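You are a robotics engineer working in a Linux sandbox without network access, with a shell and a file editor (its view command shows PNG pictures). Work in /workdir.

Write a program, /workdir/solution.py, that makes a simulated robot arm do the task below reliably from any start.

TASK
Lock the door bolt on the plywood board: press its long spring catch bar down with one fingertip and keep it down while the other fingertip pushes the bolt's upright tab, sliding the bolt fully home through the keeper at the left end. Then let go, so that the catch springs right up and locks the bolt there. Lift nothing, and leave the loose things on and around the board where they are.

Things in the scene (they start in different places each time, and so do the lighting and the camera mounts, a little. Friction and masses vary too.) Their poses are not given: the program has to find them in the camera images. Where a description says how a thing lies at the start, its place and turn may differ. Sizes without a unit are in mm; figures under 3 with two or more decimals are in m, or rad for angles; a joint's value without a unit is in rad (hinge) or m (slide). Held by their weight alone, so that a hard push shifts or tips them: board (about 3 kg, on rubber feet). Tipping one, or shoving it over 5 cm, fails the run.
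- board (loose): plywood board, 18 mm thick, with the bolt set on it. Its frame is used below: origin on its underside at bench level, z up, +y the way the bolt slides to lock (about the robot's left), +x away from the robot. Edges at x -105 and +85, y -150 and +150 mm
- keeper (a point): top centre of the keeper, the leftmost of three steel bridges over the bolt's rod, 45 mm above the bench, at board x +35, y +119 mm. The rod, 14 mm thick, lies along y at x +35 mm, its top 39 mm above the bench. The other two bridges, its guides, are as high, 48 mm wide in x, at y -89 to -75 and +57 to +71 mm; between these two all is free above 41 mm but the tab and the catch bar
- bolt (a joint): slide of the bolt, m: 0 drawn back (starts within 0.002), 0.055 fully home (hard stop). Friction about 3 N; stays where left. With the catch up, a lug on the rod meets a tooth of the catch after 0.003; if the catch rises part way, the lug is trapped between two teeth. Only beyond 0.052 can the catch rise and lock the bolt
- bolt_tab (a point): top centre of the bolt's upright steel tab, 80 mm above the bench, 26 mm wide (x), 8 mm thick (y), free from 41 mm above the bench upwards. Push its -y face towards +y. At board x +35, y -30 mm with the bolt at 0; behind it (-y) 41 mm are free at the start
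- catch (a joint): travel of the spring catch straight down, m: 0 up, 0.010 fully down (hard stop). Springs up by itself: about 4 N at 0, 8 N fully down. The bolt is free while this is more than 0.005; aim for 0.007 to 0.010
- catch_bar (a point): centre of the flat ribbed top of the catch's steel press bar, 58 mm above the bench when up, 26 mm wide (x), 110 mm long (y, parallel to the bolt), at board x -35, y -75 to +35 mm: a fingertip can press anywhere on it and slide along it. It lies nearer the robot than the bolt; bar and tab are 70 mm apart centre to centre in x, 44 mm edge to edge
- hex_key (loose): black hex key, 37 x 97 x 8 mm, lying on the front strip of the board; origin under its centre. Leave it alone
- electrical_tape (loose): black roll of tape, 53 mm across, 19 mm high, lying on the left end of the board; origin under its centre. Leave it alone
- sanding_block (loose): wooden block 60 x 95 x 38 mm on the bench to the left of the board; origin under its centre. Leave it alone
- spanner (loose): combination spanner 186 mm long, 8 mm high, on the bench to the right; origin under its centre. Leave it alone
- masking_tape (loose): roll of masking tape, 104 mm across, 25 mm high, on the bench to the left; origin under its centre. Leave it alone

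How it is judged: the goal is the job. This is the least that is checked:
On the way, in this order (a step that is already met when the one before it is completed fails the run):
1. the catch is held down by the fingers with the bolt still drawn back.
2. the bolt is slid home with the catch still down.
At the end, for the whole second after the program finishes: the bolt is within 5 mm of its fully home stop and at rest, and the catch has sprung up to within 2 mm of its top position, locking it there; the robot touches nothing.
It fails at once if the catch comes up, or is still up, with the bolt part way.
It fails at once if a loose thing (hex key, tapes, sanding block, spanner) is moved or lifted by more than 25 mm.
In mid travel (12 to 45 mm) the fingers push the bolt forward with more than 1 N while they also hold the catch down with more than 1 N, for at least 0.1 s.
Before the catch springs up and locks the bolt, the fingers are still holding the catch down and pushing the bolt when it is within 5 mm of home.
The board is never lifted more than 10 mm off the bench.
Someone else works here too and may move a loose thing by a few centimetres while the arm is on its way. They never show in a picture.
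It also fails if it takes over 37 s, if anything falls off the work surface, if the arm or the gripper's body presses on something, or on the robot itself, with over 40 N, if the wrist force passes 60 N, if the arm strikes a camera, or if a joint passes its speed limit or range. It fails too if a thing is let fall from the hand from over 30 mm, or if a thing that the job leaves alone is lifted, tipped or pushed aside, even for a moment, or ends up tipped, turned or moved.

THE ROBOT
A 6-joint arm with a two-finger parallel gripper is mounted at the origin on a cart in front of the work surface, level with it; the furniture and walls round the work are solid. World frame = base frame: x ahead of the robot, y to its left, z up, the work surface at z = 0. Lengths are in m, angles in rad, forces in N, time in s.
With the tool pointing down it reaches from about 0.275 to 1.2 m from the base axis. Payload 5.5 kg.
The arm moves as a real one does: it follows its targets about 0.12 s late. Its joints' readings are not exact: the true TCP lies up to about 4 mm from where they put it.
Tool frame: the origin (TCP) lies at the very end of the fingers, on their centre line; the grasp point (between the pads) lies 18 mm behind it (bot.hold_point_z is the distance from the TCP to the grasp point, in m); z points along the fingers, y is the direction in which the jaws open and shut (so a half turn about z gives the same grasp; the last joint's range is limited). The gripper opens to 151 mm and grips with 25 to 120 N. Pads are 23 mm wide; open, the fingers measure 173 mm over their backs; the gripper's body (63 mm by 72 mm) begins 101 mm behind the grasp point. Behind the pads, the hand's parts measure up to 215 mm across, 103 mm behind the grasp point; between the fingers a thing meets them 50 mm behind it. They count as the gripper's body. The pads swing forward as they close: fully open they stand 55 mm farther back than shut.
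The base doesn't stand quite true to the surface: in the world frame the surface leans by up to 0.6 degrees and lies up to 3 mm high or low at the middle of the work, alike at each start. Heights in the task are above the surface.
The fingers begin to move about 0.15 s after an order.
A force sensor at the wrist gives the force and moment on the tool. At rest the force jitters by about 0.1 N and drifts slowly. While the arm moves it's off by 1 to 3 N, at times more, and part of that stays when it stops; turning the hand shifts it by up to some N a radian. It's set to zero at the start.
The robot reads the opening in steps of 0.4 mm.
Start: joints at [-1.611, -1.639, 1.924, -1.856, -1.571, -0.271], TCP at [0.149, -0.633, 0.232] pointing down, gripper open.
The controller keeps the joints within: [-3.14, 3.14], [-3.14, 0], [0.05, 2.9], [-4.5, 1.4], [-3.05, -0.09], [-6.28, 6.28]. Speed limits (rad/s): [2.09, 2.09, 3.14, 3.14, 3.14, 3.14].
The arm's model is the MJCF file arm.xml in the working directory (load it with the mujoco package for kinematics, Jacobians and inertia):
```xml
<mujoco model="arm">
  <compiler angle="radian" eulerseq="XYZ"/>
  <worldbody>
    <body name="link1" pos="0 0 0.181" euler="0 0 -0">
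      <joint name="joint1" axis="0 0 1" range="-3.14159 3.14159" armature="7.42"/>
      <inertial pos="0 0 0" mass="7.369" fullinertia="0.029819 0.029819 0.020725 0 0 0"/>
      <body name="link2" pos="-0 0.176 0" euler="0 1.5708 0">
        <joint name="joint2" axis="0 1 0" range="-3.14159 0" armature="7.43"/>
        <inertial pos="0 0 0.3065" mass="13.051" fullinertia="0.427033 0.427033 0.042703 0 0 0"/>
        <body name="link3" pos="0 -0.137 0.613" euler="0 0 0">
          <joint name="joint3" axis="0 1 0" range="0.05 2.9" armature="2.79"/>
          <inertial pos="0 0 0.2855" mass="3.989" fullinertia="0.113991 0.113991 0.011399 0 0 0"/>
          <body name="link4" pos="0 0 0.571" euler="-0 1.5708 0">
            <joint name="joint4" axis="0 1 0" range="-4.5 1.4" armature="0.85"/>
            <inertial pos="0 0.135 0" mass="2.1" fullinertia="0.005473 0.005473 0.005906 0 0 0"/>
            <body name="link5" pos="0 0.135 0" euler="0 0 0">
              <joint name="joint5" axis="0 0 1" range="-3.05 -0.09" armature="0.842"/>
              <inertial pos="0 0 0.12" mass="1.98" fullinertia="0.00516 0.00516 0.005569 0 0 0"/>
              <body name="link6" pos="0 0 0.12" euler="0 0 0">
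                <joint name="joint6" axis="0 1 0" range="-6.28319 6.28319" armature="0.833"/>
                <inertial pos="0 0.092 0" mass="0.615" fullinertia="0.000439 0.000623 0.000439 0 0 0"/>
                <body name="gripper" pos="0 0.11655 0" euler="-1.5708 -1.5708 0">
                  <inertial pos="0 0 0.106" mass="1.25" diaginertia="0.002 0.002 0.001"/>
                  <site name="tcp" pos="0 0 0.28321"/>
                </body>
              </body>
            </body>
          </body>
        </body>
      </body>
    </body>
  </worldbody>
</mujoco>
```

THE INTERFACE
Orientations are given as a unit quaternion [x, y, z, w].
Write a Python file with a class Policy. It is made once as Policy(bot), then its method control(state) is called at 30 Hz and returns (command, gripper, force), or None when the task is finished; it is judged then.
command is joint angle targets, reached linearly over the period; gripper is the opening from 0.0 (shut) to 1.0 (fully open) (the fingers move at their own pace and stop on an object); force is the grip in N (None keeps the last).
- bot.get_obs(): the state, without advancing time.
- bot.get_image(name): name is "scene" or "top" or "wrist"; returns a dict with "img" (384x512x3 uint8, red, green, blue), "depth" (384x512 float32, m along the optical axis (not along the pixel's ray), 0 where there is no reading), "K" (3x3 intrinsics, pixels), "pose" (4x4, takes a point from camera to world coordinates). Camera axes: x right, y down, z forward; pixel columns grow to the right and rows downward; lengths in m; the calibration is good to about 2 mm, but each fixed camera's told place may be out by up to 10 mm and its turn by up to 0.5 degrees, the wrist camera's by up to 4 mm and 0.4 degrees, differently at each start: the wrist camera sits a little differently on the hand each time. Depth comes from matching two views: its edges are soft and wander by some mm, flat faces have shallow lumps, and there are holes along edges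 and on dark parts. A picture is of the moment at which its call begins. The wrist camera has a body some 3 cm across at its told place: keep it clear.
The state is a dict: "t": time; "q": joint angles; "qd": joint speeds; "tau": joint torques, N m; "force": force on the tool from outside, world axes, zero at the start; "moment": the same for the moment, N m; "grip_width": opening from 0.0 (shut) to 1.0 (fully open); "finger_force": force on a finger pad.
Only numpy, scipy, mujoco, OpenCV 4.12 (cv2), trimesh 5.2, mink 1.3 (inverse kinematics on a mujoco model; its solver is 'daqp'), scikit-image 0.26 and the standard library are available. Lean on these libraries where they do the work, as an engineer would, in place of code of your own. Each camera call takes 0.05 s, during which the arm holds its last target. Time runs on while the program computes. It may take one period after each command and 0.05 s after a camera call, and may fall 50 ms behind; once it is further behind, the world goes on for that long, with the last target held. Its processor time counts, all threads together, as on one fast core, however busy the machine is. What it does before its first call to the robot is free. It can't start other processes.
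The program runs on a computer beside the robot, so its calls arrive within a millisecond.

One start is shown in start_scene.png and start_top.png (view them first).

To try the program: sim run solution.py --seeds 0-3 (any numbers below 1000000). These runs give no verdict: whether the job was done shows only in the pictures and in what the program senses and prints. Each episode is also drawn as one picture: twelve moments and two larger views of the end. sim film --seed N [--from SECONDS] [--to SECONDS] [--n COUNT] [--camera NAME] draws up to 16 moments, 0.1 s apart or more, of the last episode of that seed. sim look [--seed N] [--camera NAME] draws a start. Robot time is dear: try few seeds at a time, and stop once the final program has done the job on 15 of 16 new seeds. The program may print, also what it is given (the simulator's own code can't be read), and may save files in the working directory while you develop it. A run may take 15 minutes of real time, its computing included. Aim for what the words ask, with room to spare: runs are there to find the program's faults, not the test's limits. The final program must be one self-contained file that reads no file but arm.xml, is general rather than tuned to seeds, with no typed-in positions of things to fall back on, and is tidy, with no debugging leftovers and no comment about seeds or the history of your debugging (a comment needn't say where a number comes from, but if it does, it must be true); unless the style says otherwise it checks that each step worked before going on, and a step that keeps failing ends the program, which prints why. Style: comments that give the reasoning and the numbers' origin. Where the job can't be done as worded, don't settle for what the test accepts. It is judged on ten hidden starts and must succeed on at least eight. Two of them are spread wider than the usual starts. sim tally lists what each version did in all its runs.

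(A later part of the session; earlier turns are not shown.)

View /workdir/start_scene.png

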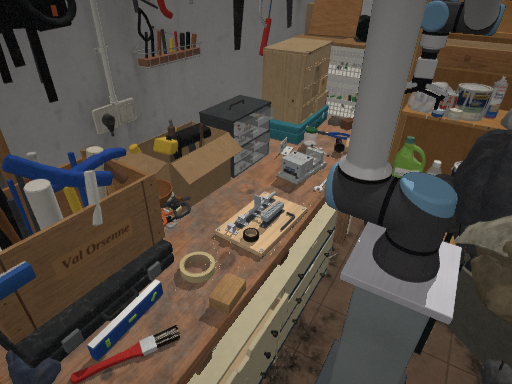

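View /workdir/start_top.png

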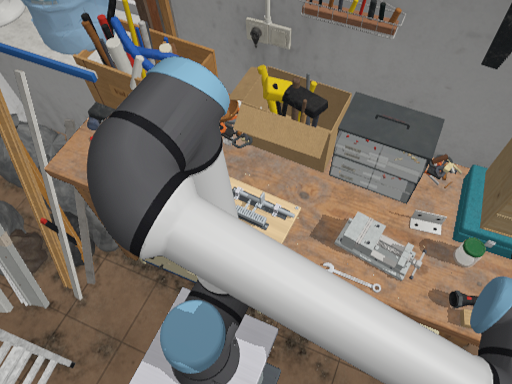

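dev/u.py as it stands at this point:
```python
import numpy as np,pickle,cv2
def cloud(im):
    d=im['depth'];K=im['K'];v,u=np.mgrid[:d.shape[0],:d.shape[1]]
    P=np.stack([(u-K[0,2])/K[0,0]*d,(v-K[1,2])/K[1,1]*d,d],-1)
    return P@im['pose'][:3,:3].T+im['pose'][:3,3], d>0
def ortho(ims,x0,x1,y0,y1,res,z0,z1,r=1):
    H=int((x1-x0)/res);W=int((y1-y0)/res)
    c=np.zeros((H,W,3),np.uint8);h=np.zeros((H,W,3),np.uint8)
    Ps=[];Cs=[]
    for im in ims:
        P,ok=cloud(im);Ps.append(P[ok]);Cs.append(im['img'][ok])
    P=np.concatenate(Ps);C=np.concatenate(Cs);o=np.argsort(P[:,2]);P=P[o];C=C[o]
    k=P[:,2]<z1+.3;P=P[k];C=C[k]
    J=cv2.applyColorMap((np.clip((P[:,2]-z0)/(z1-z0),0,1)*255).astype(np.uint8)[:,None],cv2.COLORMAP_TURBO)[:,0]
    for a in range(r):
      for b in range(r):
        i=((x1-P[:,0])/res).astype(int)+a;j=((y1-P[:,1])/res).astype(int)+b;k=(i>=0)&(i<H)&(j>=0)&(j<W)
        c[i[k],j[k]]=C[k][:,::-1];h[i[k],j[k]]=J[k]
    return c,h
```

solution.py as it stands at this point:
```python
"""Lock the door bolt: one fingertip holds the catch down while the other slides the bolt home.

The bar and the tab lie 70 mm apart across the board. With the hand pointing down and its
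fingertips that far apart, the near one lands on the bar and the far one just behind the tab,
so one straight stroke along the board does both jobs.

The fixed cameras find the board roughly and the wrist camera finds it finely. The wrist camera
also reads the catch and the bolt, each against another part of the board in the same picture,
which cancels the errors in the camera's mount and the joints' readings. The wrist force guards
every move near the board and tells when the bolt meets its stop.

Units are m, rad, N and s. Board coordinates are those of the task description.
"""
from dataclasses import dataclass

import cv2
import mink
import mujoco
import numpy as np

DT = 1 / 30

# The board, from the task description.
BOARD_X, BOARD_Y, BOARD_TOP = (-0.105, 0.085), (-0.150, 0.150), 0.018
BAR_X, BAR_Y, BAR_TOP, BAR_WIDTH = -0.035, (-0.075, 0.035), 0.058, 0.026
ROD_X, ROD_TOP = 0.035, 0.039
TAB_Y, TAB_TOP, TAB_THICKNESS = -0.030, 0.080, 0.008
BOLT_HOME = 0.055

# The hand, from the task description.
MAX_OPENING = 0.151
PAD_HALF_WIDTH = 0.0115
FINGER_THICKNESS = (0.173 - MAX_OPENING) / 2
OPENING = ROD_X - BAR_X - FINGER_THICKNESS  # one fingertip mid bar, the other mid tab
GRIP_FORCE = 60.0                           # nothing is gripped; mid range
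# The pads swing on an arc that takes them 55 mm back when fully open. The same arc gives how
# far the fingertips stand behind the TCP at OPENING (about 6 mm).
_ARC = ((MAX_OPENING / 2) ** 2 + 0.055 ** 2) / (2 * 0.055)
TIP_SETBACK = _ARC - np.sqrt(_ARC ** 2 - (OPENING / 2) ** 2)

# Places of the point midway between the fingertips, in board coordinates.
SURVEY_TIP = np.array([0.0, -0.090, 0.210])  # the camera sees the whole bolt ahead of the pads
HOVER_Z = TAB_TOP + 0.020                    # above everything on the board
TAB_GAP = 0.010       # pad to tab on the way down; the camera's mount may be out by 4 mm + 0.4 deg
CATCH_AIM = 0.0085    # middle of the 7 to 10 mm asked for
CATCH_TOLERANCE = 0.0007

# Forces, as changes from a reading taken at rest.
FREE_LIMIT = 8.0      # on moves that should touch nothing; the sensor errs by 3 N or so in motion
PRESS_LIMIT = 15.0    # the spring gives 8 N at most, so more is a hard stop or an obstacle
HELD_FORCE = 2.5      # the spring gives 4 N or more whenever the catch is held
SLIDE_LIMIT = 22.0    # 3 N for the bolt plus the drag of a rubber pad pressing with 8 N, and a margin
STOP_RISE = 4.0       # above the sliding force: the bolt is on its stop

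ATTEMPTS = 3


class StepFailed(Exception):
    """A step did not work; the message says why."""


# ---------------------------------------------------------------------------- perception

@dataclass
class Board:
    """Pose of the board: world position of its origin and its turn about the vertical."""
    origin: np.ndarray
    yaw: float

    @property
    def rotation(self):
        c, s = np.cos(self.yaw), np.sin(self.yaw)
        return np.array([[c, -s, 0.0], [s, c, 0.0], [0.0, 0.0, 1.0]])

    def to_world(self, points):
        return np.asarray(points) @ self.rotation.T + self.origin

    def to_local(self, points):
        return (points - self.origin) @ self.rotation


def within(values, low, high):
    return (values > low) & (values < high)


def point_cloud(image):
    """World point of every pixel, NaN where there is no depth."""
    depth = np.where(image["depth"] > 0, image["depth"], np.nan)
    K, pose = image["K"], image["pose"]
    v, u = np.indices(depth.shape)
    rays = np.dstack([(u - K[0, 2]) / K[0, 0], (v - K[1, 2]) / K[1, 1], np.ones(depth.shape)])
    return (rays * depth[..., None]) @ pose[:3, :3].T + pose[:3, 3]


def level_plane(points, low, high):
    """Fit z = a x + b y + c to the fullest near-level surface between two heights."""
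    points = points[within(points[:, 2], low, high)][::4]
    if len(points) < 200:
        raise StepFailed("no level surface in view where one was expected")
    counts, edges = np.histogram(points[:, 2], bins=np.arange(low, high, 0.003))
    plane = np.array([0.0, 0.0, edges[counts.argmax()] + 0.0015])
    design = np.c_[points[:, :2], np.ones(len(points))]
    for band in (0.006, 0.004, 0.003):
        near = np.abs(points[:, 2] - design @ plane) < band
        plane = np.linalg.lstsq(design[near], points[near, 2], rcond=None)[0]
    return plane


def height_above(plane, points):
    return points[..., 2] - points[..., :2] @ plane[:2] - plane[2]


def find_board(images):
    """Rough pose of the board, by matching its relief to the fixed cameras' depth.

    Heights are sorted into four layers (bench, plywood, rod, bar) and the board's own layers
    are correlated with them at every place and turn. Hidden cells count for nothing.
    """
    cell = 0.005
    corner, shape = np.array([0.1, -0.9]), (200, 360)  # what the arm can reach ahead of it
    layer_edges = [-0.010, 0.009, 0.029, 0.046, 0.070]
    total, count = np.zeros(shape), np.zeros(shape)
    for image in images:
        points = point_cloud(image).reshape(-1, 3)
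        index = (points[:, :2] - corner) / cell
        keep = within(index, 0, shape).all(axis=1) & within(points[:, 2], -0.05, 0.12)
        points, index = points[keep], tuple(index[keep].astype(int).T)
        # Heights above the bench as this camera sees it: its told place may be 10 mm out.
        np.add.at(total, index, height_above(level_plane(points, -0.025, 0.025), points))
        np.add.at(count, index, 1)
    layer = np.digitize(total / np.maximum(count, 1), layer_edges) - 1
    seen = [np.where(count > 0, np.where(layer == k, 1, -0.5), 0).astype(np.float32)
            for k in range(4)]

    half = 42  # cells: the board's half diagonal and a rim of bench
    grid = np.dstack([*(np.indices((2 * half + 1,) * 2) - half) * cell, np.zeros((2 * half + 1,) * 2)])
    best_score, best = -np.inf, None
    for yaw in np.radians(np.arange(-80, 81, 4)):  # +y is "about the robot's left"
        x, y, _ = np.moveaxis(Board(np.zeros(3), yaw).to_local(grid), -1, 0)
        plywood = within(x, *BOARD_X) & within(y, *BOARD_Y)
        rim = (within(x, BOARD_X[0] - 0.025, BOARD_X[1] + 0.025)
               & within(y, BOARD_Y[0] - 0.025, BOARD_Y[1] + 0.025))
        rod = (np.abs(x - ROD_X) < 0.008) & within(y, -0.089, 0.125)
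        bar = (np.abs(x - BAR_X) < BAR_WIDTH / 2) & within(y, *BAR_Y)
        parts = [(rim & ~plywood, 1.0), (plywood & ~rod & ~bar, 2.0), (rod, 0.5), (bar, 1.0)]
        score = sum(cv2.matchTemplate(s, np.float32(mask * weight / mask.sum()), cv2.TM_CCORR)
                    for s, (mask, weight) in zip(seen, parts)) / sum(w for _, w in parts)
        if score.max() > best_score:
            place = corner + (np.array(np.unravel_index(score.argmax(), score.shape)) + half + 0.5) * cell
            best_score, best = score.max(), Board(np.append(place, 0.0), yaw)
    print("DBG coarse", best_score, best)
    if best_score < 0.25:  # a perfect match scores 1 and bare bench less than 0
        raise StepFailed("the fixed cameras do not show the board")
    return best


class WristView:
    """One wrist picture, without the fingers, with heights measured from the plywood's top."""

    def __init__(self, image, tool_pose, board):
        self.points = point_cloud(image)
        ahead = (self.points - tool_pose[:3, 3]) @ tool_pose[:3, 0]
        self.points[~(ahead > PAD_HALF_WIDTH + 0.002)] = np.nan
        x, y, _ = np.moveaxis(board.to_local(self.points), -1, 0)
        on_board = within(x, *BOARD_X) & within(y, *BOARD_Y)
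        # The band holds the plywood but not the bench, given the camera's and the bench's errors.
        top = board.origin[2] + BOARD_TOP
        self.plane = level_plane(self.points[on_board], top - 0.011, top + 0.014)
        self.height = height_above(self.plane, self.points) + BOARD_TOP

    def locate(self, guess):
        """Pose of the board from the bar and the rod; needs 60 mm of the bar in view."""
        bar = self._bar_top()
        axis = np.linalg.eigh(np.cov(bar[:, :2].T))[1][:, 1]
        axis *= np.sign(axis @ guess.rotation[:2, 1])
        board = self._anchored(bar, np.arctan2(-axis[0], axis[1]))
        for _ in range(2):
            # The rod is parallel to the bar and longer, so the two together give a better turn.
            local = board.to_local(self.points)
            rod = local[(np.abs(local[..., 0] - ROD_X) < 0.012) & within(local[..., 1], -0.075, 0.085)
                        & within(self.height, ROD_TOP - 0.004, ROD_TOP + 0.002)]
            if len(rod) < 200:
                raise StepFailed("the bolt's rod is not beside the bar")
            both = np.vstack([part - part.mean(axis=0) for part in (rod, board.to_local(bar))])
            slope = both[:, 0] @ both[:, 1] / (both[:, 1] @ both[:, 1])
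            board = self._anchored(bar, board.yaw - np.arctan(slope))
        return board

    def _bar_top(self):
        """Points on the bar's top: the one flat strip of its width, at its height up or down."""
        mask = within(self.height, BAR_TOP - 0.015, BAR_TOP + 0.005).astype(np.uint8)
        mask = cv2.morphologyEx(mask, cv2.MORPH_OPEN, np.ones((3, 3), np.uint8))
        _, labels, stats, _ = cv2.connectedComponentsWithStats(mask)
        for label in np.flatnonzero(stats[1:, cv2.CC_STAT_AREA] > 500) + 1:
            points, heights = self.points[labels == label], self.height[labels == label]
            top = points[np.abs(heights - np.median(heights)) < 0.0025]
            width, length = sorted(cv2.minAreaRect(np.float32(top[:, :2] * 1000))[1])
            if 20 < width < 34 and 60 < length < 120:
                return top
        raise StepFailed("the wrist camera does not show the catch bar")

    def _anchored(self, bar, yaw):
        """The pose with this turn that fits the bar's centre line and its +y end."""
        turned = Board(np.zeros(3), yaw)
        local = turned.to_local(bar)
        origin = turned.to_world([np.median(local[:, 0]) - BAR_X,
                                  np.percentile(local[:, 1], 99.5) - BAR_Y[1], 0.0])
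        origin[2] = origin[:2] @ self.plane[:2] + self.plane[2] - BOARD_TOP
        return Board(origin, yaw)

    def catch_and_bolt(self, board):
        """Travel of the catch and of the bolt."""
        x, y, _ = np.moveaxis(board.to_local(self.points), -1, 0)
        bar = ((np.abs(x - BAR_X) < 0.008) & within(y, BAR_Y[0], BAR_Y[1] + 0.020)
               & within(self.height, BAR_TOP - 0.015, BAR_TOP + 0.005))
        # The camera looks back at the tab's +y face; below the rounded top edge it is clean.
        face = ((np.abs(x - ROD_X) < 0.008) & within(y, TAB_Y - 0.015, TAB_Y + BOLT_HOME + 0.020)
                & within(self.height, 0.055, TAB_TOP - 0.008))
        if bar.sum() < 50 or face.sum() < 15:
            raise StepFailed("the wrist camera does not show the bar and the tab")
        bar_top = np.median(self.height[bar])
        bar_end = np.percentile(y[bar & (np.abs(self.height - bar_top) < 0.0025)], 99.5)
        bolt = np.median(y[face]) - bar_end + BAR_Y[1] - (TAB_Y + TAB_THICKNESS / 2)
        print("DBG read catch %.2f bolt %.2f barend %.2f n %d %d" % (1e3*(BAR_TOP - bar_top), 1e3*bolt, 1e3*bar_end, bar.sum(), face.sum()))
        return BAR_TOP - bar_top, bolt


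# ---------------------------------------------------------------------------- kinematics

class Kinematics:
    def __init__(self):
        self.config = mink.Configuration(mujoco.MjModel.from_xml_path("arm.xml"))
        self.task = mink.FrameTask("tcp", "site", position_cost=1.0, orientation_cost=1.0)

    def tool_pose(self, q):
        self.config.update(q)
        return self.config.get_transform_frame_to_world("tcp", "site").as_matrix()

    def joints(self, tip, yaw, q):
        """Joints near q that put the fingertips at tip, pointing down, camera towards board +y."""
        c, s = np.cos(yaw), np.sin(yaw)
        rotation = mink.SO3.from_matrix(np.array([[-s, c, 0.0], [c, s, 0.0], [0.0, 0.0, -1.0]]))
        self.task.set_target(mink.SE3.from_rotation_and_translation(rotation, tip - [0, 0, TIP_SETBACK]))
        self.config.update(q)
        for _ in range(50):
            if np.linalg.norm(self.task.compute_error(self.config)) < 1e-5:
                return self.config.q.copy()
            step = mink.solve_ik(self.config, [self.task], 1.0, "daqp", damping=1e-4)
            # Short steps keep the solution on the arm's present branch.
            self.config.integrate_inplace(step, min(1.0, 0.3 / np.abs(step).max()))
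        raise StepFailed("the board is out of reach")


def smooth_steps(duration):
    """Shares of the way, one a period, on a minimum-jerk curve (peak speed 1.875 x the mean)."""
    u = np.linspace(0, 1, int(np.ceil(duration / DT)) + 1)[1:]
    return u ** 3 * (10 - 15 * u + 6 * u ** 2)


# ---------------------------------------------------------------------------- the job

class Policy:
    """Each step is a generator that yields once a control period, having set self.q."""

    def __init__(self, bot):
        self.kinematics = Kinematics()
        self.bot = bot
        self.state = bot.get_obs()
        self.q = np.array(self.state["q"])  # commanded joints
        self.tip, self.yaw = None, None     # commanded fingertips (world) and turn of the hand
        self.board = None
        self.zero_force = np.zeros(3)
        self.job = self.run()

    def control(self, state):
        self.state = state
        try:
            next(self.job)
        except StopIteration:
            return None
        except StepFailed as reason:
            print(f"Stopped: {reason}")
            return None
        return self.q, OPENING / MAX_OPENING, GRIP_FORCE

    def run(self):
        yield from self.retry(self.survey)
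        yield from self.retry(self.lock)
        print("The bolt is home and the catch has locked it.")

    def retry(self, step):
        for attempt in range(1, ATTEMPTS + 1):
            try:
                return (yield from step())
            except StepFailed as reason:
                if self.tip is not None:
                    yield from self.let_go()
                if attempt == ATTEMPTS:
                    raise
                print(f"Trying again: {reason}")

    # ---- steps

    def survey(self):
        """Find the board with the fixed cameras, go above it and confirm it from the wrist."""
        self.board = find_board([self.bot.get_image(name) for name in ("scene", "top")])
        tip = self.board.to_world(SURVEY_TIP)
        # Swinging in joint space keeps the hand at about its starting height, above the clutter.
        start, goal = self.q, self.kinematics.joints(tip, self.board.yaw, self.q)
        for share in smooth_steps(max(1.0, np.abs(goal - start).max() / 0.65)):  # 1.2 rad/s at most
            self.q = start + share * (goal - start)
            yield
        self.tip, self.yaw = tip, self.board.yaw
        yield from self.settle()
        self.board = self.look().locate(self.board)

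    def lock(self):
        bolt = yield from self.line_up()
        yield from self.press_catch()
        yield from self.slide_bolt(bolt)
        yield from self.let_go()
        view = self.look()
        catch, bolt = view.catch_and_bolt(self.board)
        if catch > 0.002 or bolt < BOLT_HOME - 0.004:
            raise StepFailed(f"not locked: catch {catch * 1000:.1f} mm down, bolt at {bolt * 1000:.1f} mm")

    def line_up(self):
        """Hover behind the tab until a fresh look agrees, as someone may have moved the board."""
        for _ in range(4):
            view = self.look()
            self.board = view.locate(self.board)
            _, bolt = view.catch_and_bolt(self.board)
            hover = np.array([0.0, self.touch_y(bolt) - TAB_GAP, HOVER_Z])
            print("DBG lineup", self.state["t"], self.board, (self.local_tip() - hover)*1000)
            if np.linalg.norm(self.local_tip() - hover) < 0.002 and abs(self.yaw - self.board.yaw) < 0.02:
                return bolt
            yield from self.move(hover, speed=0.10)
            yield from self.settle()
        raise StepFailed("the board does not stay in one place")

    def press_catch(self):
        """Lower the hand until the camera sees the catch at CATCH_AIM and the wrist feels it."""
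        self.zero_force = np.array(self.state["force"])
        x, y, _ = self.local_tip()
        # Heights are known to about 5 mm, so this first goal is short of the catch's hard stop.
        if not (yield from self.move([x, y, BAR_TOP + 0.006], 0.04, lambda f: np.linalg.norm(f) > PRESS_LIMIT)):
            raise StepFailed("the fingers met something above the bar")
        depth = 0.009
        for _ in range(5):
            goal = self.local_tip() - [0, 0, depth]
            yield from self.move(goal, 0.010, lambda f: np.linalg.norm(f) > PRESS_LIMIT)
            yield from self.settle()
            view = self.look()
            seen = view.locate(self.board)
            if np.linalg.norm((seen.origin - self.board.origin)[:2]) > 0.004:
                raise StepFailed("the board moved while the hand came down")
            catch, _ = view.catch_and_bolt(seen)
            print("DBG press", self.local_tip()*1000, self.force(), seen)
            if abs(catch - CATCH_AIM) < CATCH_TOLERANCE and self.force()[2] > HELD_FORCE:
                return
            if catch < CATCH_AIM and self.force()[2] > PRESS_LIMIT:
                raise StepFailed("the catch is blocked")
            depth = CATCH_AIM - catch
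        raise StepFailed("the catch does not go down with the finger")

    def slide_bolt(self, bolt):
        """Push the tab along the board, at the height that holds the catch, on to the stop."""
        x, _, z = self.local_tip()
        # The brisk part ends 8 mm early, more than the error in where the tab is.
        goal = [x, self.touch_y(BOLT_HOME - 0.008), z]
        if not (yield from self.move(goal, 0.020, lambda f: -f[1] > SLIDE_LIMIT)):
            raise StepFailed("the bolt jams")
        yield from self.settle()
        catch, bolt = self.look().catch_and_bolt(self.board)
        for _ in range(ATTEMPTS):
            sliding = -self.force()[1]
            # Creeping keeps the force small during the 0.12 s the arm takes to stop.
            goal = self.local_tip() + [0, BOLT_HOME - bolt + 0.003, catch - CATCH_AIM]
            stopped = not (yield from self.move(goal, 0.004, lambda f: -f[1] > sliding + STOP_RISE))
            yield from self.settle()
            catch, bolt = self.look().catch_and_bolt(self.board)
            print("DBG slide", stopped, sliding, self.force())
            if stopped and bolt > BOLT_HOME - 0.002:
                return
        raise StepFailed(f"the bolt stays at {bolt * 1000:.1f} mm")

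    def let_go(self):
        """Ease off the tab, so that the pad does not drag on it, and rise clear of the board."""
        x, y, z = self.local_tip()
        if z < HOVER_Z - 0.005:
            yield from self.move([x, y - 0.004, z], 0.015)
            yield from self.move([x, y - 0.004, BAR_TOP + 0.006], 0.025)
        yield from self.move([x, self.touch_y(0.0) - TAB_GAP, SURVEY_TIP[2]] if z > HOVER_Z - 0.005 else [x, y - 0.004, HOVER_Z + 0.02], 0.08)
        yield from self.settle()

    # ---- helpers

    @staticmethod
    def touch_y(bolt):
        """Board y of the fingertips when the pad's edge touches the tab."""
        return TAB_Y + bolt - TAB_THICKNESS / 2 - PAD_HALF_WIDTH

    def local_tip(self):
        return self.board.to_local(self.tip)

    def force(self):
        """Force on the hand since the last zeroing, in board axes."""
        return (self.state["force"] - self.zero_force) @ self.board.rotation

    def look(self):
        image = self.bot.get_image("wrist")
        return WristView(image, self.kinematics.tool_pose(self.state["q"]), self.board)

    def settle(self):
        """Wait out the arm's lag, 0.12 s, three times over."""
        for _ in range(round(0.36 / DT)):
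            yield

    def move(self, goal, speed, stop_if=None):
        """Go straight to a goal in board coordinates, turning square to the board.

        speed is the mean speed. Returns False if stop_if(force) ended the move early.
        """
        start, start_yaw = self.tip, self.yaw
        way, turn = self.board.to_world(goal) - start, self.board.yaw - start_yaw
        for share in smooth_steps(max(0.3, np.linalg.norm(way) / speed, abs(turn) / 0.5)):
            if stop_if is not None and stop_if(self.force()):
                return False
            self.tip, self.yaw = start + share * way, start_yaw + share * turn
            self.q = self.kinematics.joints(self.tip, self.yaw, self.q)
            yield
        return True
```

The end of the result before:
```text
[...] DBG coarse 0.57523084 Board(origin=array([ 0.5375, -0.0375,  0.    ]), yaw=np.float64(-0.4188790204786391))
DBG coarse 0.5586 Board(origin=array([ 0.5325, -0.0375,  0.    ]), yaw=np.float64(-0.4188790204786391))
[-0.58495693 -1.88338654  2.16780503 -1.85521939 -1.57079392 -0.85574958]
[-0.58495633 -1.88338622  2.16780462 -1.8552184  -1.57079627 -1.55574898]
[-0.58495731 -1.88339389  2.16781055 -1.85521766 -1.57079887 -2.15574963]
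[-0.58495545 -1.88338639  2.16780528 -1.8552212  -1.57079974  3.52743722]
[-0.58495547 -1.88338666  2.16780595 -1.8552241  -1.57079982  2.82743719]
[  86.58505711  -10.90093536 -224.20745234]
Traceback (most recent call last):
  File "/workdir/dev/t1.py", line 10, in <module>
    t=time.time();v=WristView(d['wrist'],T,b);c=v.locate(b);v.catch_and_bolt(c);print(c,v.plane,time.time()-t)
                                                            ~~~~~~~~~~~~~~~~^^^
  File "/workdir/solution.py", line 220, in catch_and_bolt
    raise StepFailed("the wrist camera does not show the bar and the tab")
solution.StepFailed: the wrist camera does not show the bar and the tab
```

```bash
cd /workdir; cat > dev/t2.py <<'E'
import sys,time;sys.path.insert(0,'.')
from u import *
from solution import *
L=pickle.load(open('dev/p1.pkl','rb'));k=Kinematics()
b=find_board([L[0]['scene'],L[0]['top']]);rows=[]
for d in L[1:5]:
    T=k.tool_pose(d['st']['q']);print((np.linalg.inv(T)@d['wrist']['pose'])[:3,3]*1000)
    t=time.time();v=WristView(d['wrist'],T,b);c=v.locate(b);print(c,v.plane,time.time()-t, c.to_local(T[:3,3]))
    l=c.to_local(v.points);im=np.full((300,1200,3),255,np.uint8)
    for X,col in((.035,(0,0,0)),(-.035,(0,0,255))):
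        m=np.abs(l[...,0]-X)<.006
        for y,h in zip(l[m][:,1],v.height[m]): cv2.circle(im,(int(500+y*4000),int(350-h*4000)),1,col,-1)
    cv2.rectangle(im,(500-136,350-320),(500-104,350-164),(0,200,0));cv2.rectangle(im,(500-300,350-232),(500+140,350-200),(0,200,0))
    rows.append(im)
cv2.imwrite('pics/o.png',np.vstack(rows))
E
python dev/t2.py
```

View /workdir/pics/o.png

```text
DBG coarse 0.5663948 Board(origin=array([ 0.5325, -0.0375,  0.    ]), yaw=np.float64(-0.4188790204786391))
[  86.58505711  -10.90093536 -224.20745234]
Board(origin=array([ 0.52597695, -0.03693478,  0.00687429]), yaw=np.float64(-0.469745239557868)) [-0.00177153 -0.01351976  0.02530672] 0.02708292007446289 [-0.01272401 -0.03232646  0.24312727]
[  86.58599722  -10.90456389 -224.20698135]
Traceback (most recent call last):
  File "/workdir/dev/t2.py", line 8, in <module>
    t=time.time();v=WristView(d['wrist'],T,b);c=v.locate(b);print(c,v.plane,time.time()-t, c.to_local(T[:3,3]))
                                                ~~~~~~~~^^^
  File "/workdir/solution.py", line 173, in locate
    bar = self._bar_top()
  File "/workdir/solution.py", line 200, in _bar_top
    raise StepFailed("the wrist camera does not show the catch bar")
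solution.StepFailed: the wrist camera does not show the catch bar
```

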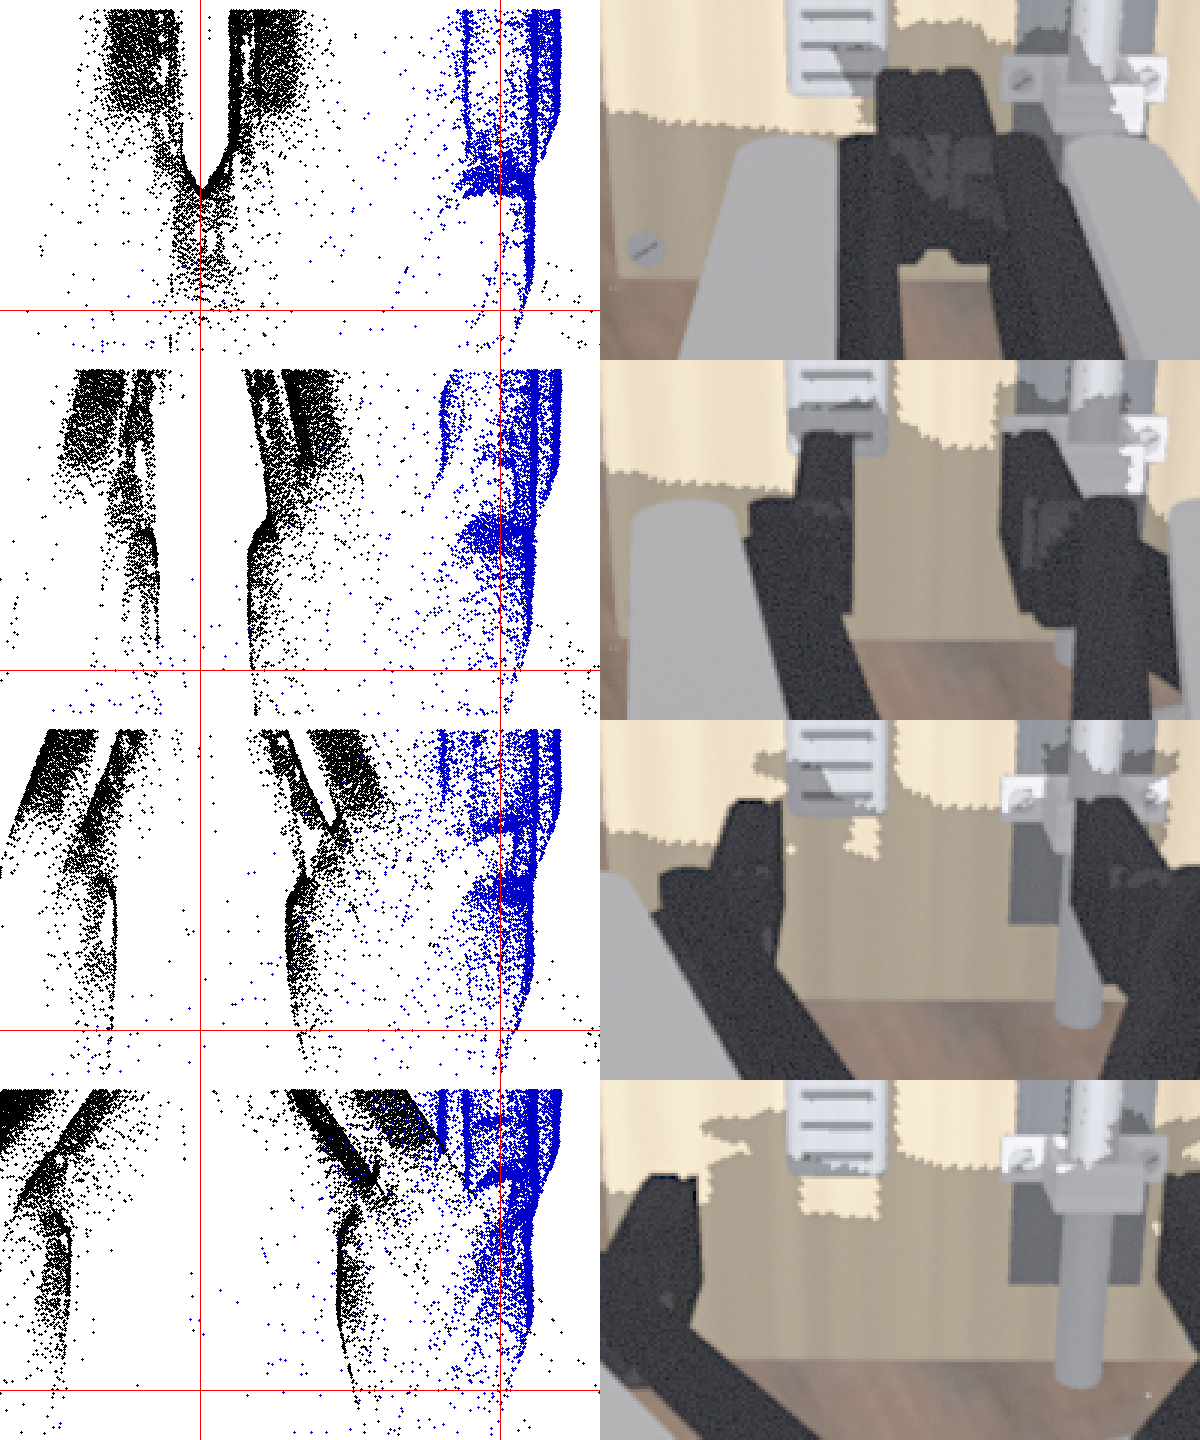

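```bash
cd /workdir; python - <<'E'
s=open('solution.py').read()
old=s[s.index("        ahead = (self.points"):s.index("        x, y, _ = np.moveaxis(board.to_local(self.points), -1, 0)\n        on_board")]
new='''        # Keep what lies ahead of the pads, or is seen along a ray that passes ahead of their tips.
        in_tool = (self.points - tool_pose[:3, 3]) @ tool_pose[:3, :3]
        camera = (image["pose"][:3, 3] - tool_pose[:3, 3]) @ tool_pose[:3, :3]
        ray = in_tool - camera
        x_at_tips = camera[0] - ray[..., 0] / ray[..., 2] * (camera[2] + TIP_SETBACK)
        self.points[np.maximum(in_tool[..., 0], x_at_tips) < PAD_HALF_WIDTH + 0.003] = np.nan
'''
s=s.replace(old,new)
s=s.replace('''        start, goal = self.q, self.kinematics.joints(tip, self.board.yaw, self.q)
''','''        # With the hand down, its turn is joint 1 - joint 6 - 90 deg; seeding so avoids a wound wrist.
        start, seed = self.q, self.q.copy()
        seed[0] = np.arctan2(tip[1], tip[0])
        seed[5] = seed[0] - np.pi / 2 - self.board.yaw
        goal = self.kinematics.joints(tip, self.board.yaw, seed)
''')
open('solution.py','w').write(s)
E
python dev/t2.py
```

View /workdir/pics/o.png

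```text
DBG coarse 0.5663948 Board(origin=array([ 0.5325, -0.0375,  0.    ]), yaw=np.float64(-0.4188790204786391))
[  86.58505711  -10.90093536 -224.20745234]
Board(origin=array([ 0.52665643, -0.0366821 ,  0.00662636]), yaw=np.float64(-0.4381962708831619)) [-0.00102751 -0.01058639  0.02477917] 0.026210784912109375 [-0.01424544 -0.03242613  0.2433752 ]
[  86.58599722  -10.90456389 -224.20698135]
Board(origin=array([ 0.52785342, -0.03503469,  0.00642461]), yaw=np.float64(-0.43665505014346007)) [-0.00081477 -0.00783758  0.0245801 ] 0.032738685607910156 [-0.01468057 -0.03440535  0.16357794]
[  86.58835378  -10.9027659  -224.21695413]
Board(origin=array([ 0.52749634, -0.03650821,  0.00607232]), yaw=np.float64(-0.43993510043061856)) [-0.00161215 -0.00787013  0.0246354 ] 0.023494720458984375 [-0.01540621 -0.05532257  0.10391926]
[  86.58877041  -10.90038856 -224.21644107]
Board(origin=array([ 0.52765525, -0.0361236 ,  0.00608671]), yaw=np.float64(-0.4370664138546772)) [-0.00157664 -0.00759057  0.02464443] 0.03275156021118164 [-0.01555075 -0.05569312  0.10390494]
```

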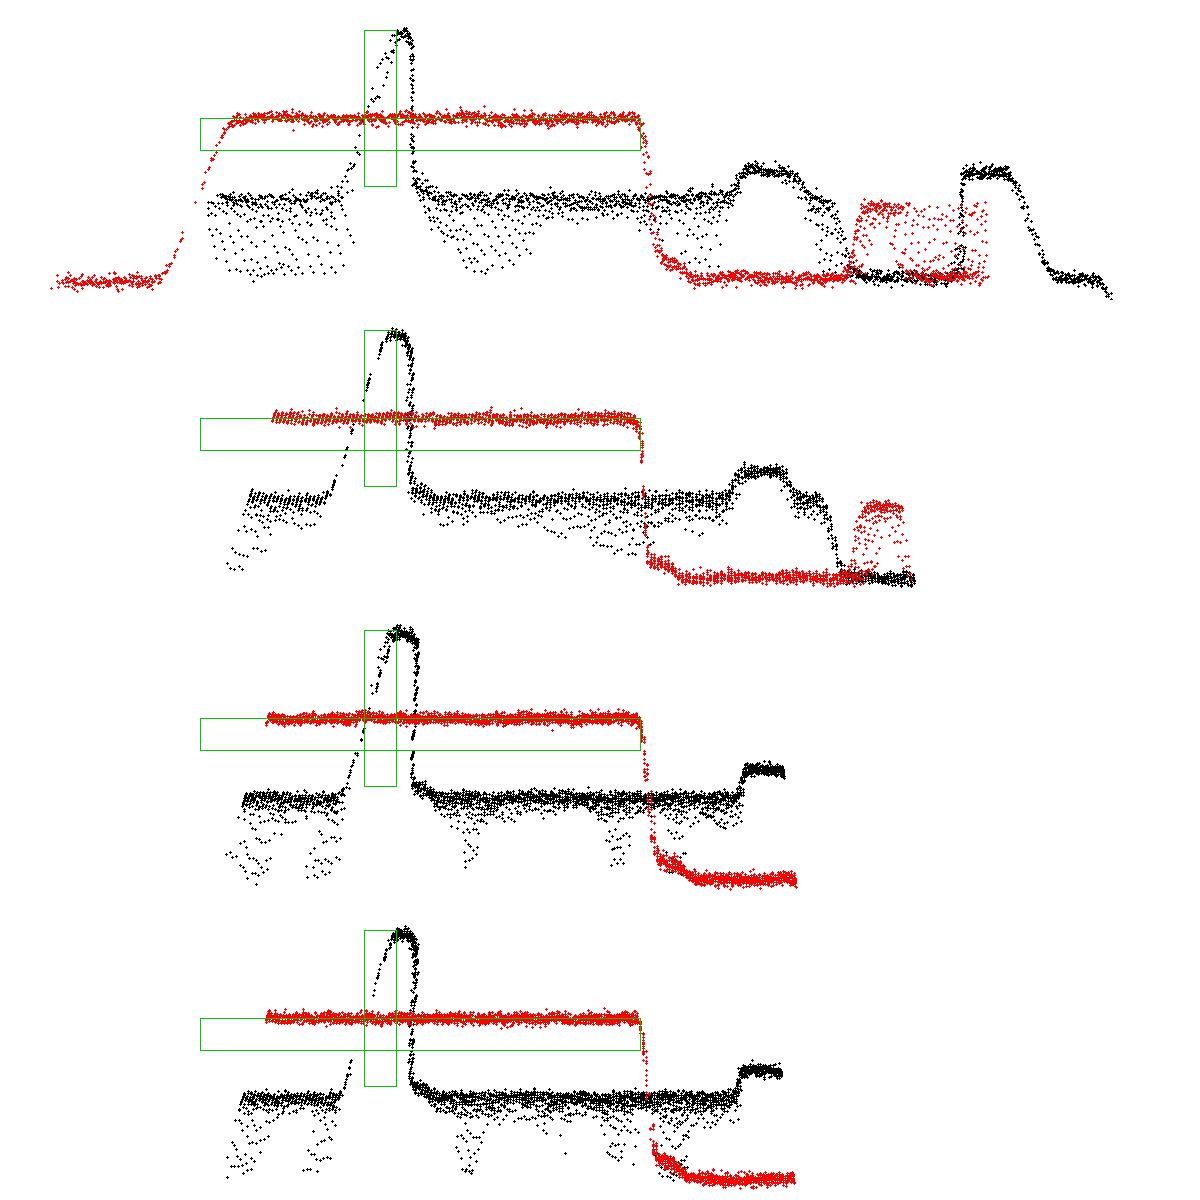

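```bash
cd /workdir; python - <<'E'
s=open('solution.py').read()
def cut(a,b,new=''):
    global s
    i=s.index(a);j=s.index(b,i);s=s[:i]+new+s[j:]
def rep(a,b):
    global s
    assert a in s,a
    s=s.replace(a,b)
cut("        # Keep what lies ahead","        x, y, _ = np.moveaxis(board.to_local(self.points), -1, 0)\n        on_board")
rep("image, tool_pose, board","image, board")
rep("One wrist picture, without the fingers, with","One wrist picture, with")
cut("    def tool_pose","    def joints")
cut('        image = self.bot.get_image("wrist")',"\n    def settle",'        return WristView(self.bot.get_image("wrist"), self.board)\n')
rep("BOLT_HOME = 0.055\n","BOLT_HOME = 0.055\nSOFT_EDGE = 0.002  # the bar's flat top ends this much early in depth, judged against the bridges\n")
rep("np.percentile(local[:, 1], 99.5) - BAR_Y[1]","np.percentile(local[:, 1], 99.5) + SOFT_EDGE - BAR_Y[1]")
rep("< 0.0025)], 99.5)\n","< 0.0025)], 99.5) + SOFT_EDGE\n")
rep("np.median(y[face]) - bar_end","np.percentile(y[face], 75) - bar_end")
rep("        # The camera looks back at the tab's +y face; below the rounded top edge it is clean.\n","        # The camera looks back at the tab's +y face. Stray points all lie behind that face.\n")
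rep("bar = self._bar_top()","bar = self._bar_top(guess)")
rep("; needs 60 mm of the bar in view","; the bar's +y end must be in view")
cut("    def _bar_top","    def _anchored",'''    def _bar_top(self, guess):
        """Points on the bar's top: a flat strip of its width, at its height up or down."""
        mask = within(self.height, BAR_TOP - 0.015, BAR_TOP + 0.005).astype(np.uint8)
        mask = cv2.morphologyEx(mask, cv2.MORPH_OPEN, np.ones((3, 3), np.uint8))
        _, labels, stats, _ = cv2.connectedComponentsWithStats(mask)
        strips = []
        for label in np.flatnonzero(stats[1:, cv2.CC_STAT_AREA] > 500) + 1:
            points, heights = self.points[labels == label], self.height[labels == label]
            top = points[np.abs(heights - np.median(heights)) < 0.0025]
            width, length = sorted(cv2.minAreaRect(np.float32(top[:, :2]))[1])
            if abs(width - BAR_WIDTH) < 0.008 and 0.045 < length < 0.120:  # a finger may hide part
                strips.append(top)
        if not strips:
            raise StepFailed("the wrist camera does not show the catch bar")
        expected = guess.to_world([BAR_X, np.mean(BAR_Y), BAR_TOP])
        return min(strips, key=lambda top: np.linalg.norm(top.mean(axis=0) - expected))

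''')
cut("        yield from self.move([x, self.touch_y(0.0)","        yield from self.settle()",'''            yield from self.move([x, y - 0.004, HOVER_Z], 0.08)
        yield from self.move(SURVEY_TIP, 0.15)
''')
rep('''        view = self.look()
        catch, bolt = view.catch_and_bolt(self.board)
        if catch''','''        view = self.look()
        catch, bolt = view.catch_and_bolt(view.locate(self.board))
        if catch''')
open('solution.py','w').write(s)
E
cat > dev/mk.py <<'E'
s=open('solution.py').read()
s+='''
import pickle
_P=Policy
class Policy(_P):
    def __init__(s,bot):
        s.log=[];s.ims=[];super().__init__(bot)
    def look(s):
        im=s.bot.get_image('wrist');s.ims.append((s.state['t'],im,s.board));return WristView(im,s.board)
    def control(s,st):
        r=super().control(st)
        if s.tip is not None:
            k=s.kinematics.config;k.update(st['q']);p=k.get_transform_frame_to_world('tcp','site').translation()+[0,0,TIP_SETBACK]
            s.log.append(np.r_[st['t'],s.local_tip(),s.board.to_local(p),s.force(),st['grip_width']*MAX_OPENING])
        if r is None and s.board is not None:
            n='dev/log_%d_%d.pkl'%tuple(s.board.origin[:2]*1e4);print(n);pickle.dump((np.array(s.log),s.ims),open(n,'wb'))
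        return r
'''
open('dev/dbg.py','w').write(s)
E
cat > dev/pl.py <<'E'
import sys;sys.path.insert(0,'.')
import pickle,numpy as np,cv2,io
class U(pickle.Unpickler):
    def find_class(s,m,n):
        if n=='Board':
            import solution;return solution.Board
        return super().find_class(m,n)
def load(f): return U(open(f,'rb')).load()
if __name__=='__main__':
  rows=[]
  for f in sys.argv[1:]:
    L,_=load(f);im=np.full((400,1300,3),255,np.uint8);X=(L[:,0]-4)*65
    for v in range(-20,21,5): cv2.line(im,(0,200-v*9),(1300,200-v*9),(220,220,220));cv2.putText(im,str(v),(0,200-v*9),0,.4,(0,0,0))
    for t in range(4,24): cv2.putText(im,str(t),((t-4)*65,395),0,.4,(0,0,0))
    for Y,c in((L[:,7],(0,0,255)),(L[:,8],(0,160,0)),(L[:,9],(255,0,0)),(L[:,5]*200,(0,200,200)),((L[:,6]-.058)*500,(0,0,0)),((L[:,10]-.059)*1000,(200,0,200))):
        cv2.polylines(im,[np.c_[X,200-Y*9].astype(np.int32)],False,c)
    rows.append(im)
  cv2.imwrite('pics/o.png',np.vstack(rows))
E
sed -i 's/s.ims.append((s.state\[.t.\],im,s.board))/s.ims.append((s.state["t"],im,s.board.origin,s.board.yaw))/' dev/mk.py
python dev/mk.py; sim run dev/dbg.py --seeds 0-0; python dev/pl.py dev/log_*
```

View /workdir/pics/o.png

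```text
seed 0: stopped at 37.00 s: out of time (37.0 s, 0.17 s of it while the program computed)
  peaks (forces smoothed over 0.04 s; joint_speed as a share of its limit): {'wrist_N': 29.33, 'joint_speed': 0.4}
  printed:
    DBG coarse 0.5663948 Board(origin=array([ 0.5325, -0.0375,  0.    ]), yaw=np.float64(-0.4188790204786391))
    DBG read catch 0.26 bolt 1.58 barend 34.94 n 2114 61
    DBG lineup 2.9 Board(origin=array([ 0.52772299, -0.03453858,  0.00633295]), yaw=np.float64(-0.42918830258982066)) [  6.50391615 -36.77684434 103.6670521 ]
    DBG read catch 0.13 bolt 0.84 barend 35.22 n 3347 139
    DBG lineup 4.5 Board(origin=array([ 0.52938155, -0.03364511,  0.00608391]), yaw=np.float64(-0.4182846016821343)) [-1.74059939 -0.75077567  0.24904041]
    DBG read catch 0.16 bolt 0.29 barend 35.00 n 4329 235
    DBG press [ -1.74059939 -55.41025942  55.        ] [-0.38378964  0.10216977  0.29321414] Board(origin=array([ 0.53016169, -0.03339892,  0.00590166]), yaw=np.float64(-0.4199303612279584))
    DBG read catch 7.58 bolt 0.23 barend 35.00 n 4414 267
    DBG press [ -1.74059939 -55.41025942  46.66450242] [-2.80401029 -0.49613538  7.05818382] Board(origin=array([ 0.53021854, -0.03359426,  0.00582038]), yaw=np.float64(-0.4209654123550558))
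    DBG read catch 8.50 bolt 0.24 barend 35.02 n 4440 266
    DBG press [ -1.74059939 -55.41025942  45.74611502] [-2.96783774 -0.55932937  7.35383524] Board(origin=array([ 0.53025063, -0.03353581,  0.00583236]), yaw=np.float64(-0.4193846406482711))
    DBG read catch 7.91 bolt 42.63 barend 37.45 n 1664 426
    DBG read catch 8.02 bolt 52.70 barend 37.33 n 1231 420
    DBG slide True 10.543029825687626 [ -0.25049555 -17.14050712  12.12219282]
    DBG read catch 8.09 bolt 52.59 barend 42.50 n 1194 432
    DBG slide False 17.140507121003857 [ -2.16137415 -18.7800611   18.1105314 ]
    DBG read catch 8.21 bolt 53.09 barend 47.48 n 1099 455
    DBG slide False 18.780061103092507 [ -2.01964764 -20.41596169  21.01066628]
    Trying again: the bolt stays at 53.1 mm
    DBG read catch 0.27 bolt 57.20 barend 34.96 n 2071 63
    DBG lineup 21.3667 Board(origin=array([ 0.53209834, -0.0261533 ,  0.00630908]), yaw=np.float64(-0.4270524762735975)) [  1.41933546 -99.64511859 109.77483166]
    DBG read catch 0.39 bolt 52.73 barend 35.05 n 2256 165
    DBG lineup 23.2833 Board(origin=array([ 0.53813476, -0.02429484,  0.00640466]), yaw=np.float64(-0.39733518484560326)) [-4.79636556  0.42635424 -0.0955856 ]
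    DBG read catch 0.33 bolt 53.68 barend 34.88 n 1521 141
    DBG lineup 24.0 Board(origin=array([ 0.53618045, -0.02395991,  0.00646252]), yaw=np.float64(-0.4091063221096424)) [ 1.95889838 -0.48479391 -0.05786204]
    DBG read catch 0.43 bolt 52.93 barend 35.02 n 1881 166
    DBG lineup 24.7167 Board(origin=array([ 0.53752223, -0.02444733,  0.00644451]), yaw=np.float64(-0.40051292688392226)) [-1.44124969  0.6772161   0.01801499]
    DBG read catch 0.23 bolt 52.72 barend 35.01 n 1608 394
    DBG press [-1.44124969 -1.89145706 55.        ] [-0.15277578  0.05574789  0.04670644] Board(origin=array([ 0.53701963, -0.02330396,  0.00626586]), yaw=np.float64(-0.41449986777171216))
    DBG read catch 7.16 bolt 52.73 barend 35.07 n 1677 596
    DBG press [-1.44124969 -1.89145706 46.72944318] [-2.61748105 -0.39408145  6.76652191] Board(origin=array([ 0.53678221, -0.02351626,  0.00616837]), yaw=np.float64(-0.42039374872065227))
    DBG read catch 8.45 bolt 52.68 barend 34.99 n 1685 550
    DBG press [-1.44124969 -1.89145706 45.38790519] [-2.51098315 -0.04507932  7.44815473] Board(origin=array([ 0.53690715, -0.02340395,  0.0061913 ]), yaw=np.float64(-0.4158351065058344))
    DBG read catch 8.26 bolt 51.30 barend 36.55 n 1632 592
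    DBG read catch 8.37 bolt 51.40 barend 36.44 n 1329 428
    DBG slide False 6.925925097532479 [ 0.2280624  -8.08112144  7.59923275]
    DBG read catch 8.34 bolt 52.14 barend 36.32 n 1248 425
    DBG slide True 8.081121438161551 [ -1.46094378 -17.63683041  10.12807888]
    DBG read catch 8.38 bolt 52.37 barend 41.93 n 1255 373
    DBG slide False 17.63683041095329 [ -0.6020637  -16.00195027  10.0644353 ]
seed 0 drawn, picture: /workdir/pics/film_3_0.png
1 run
Traceback (most recent call last):
  File "/workdir/dev/pl.py", line 12, in <module>
    L,_=load(f);im=np.full((400,1300,3),255,np.uint8);X=(L[:,0]-4)*65
        ~~~~^^^
  File "/workdir/dev/pl.py", line 8, in load
    def load(f): return U(open(f,'rb')).load()
                          ~~~~^^^^^^^^
FileNotFoundError: [Errno 2] No such file or directory: 'dev/log_*'
```

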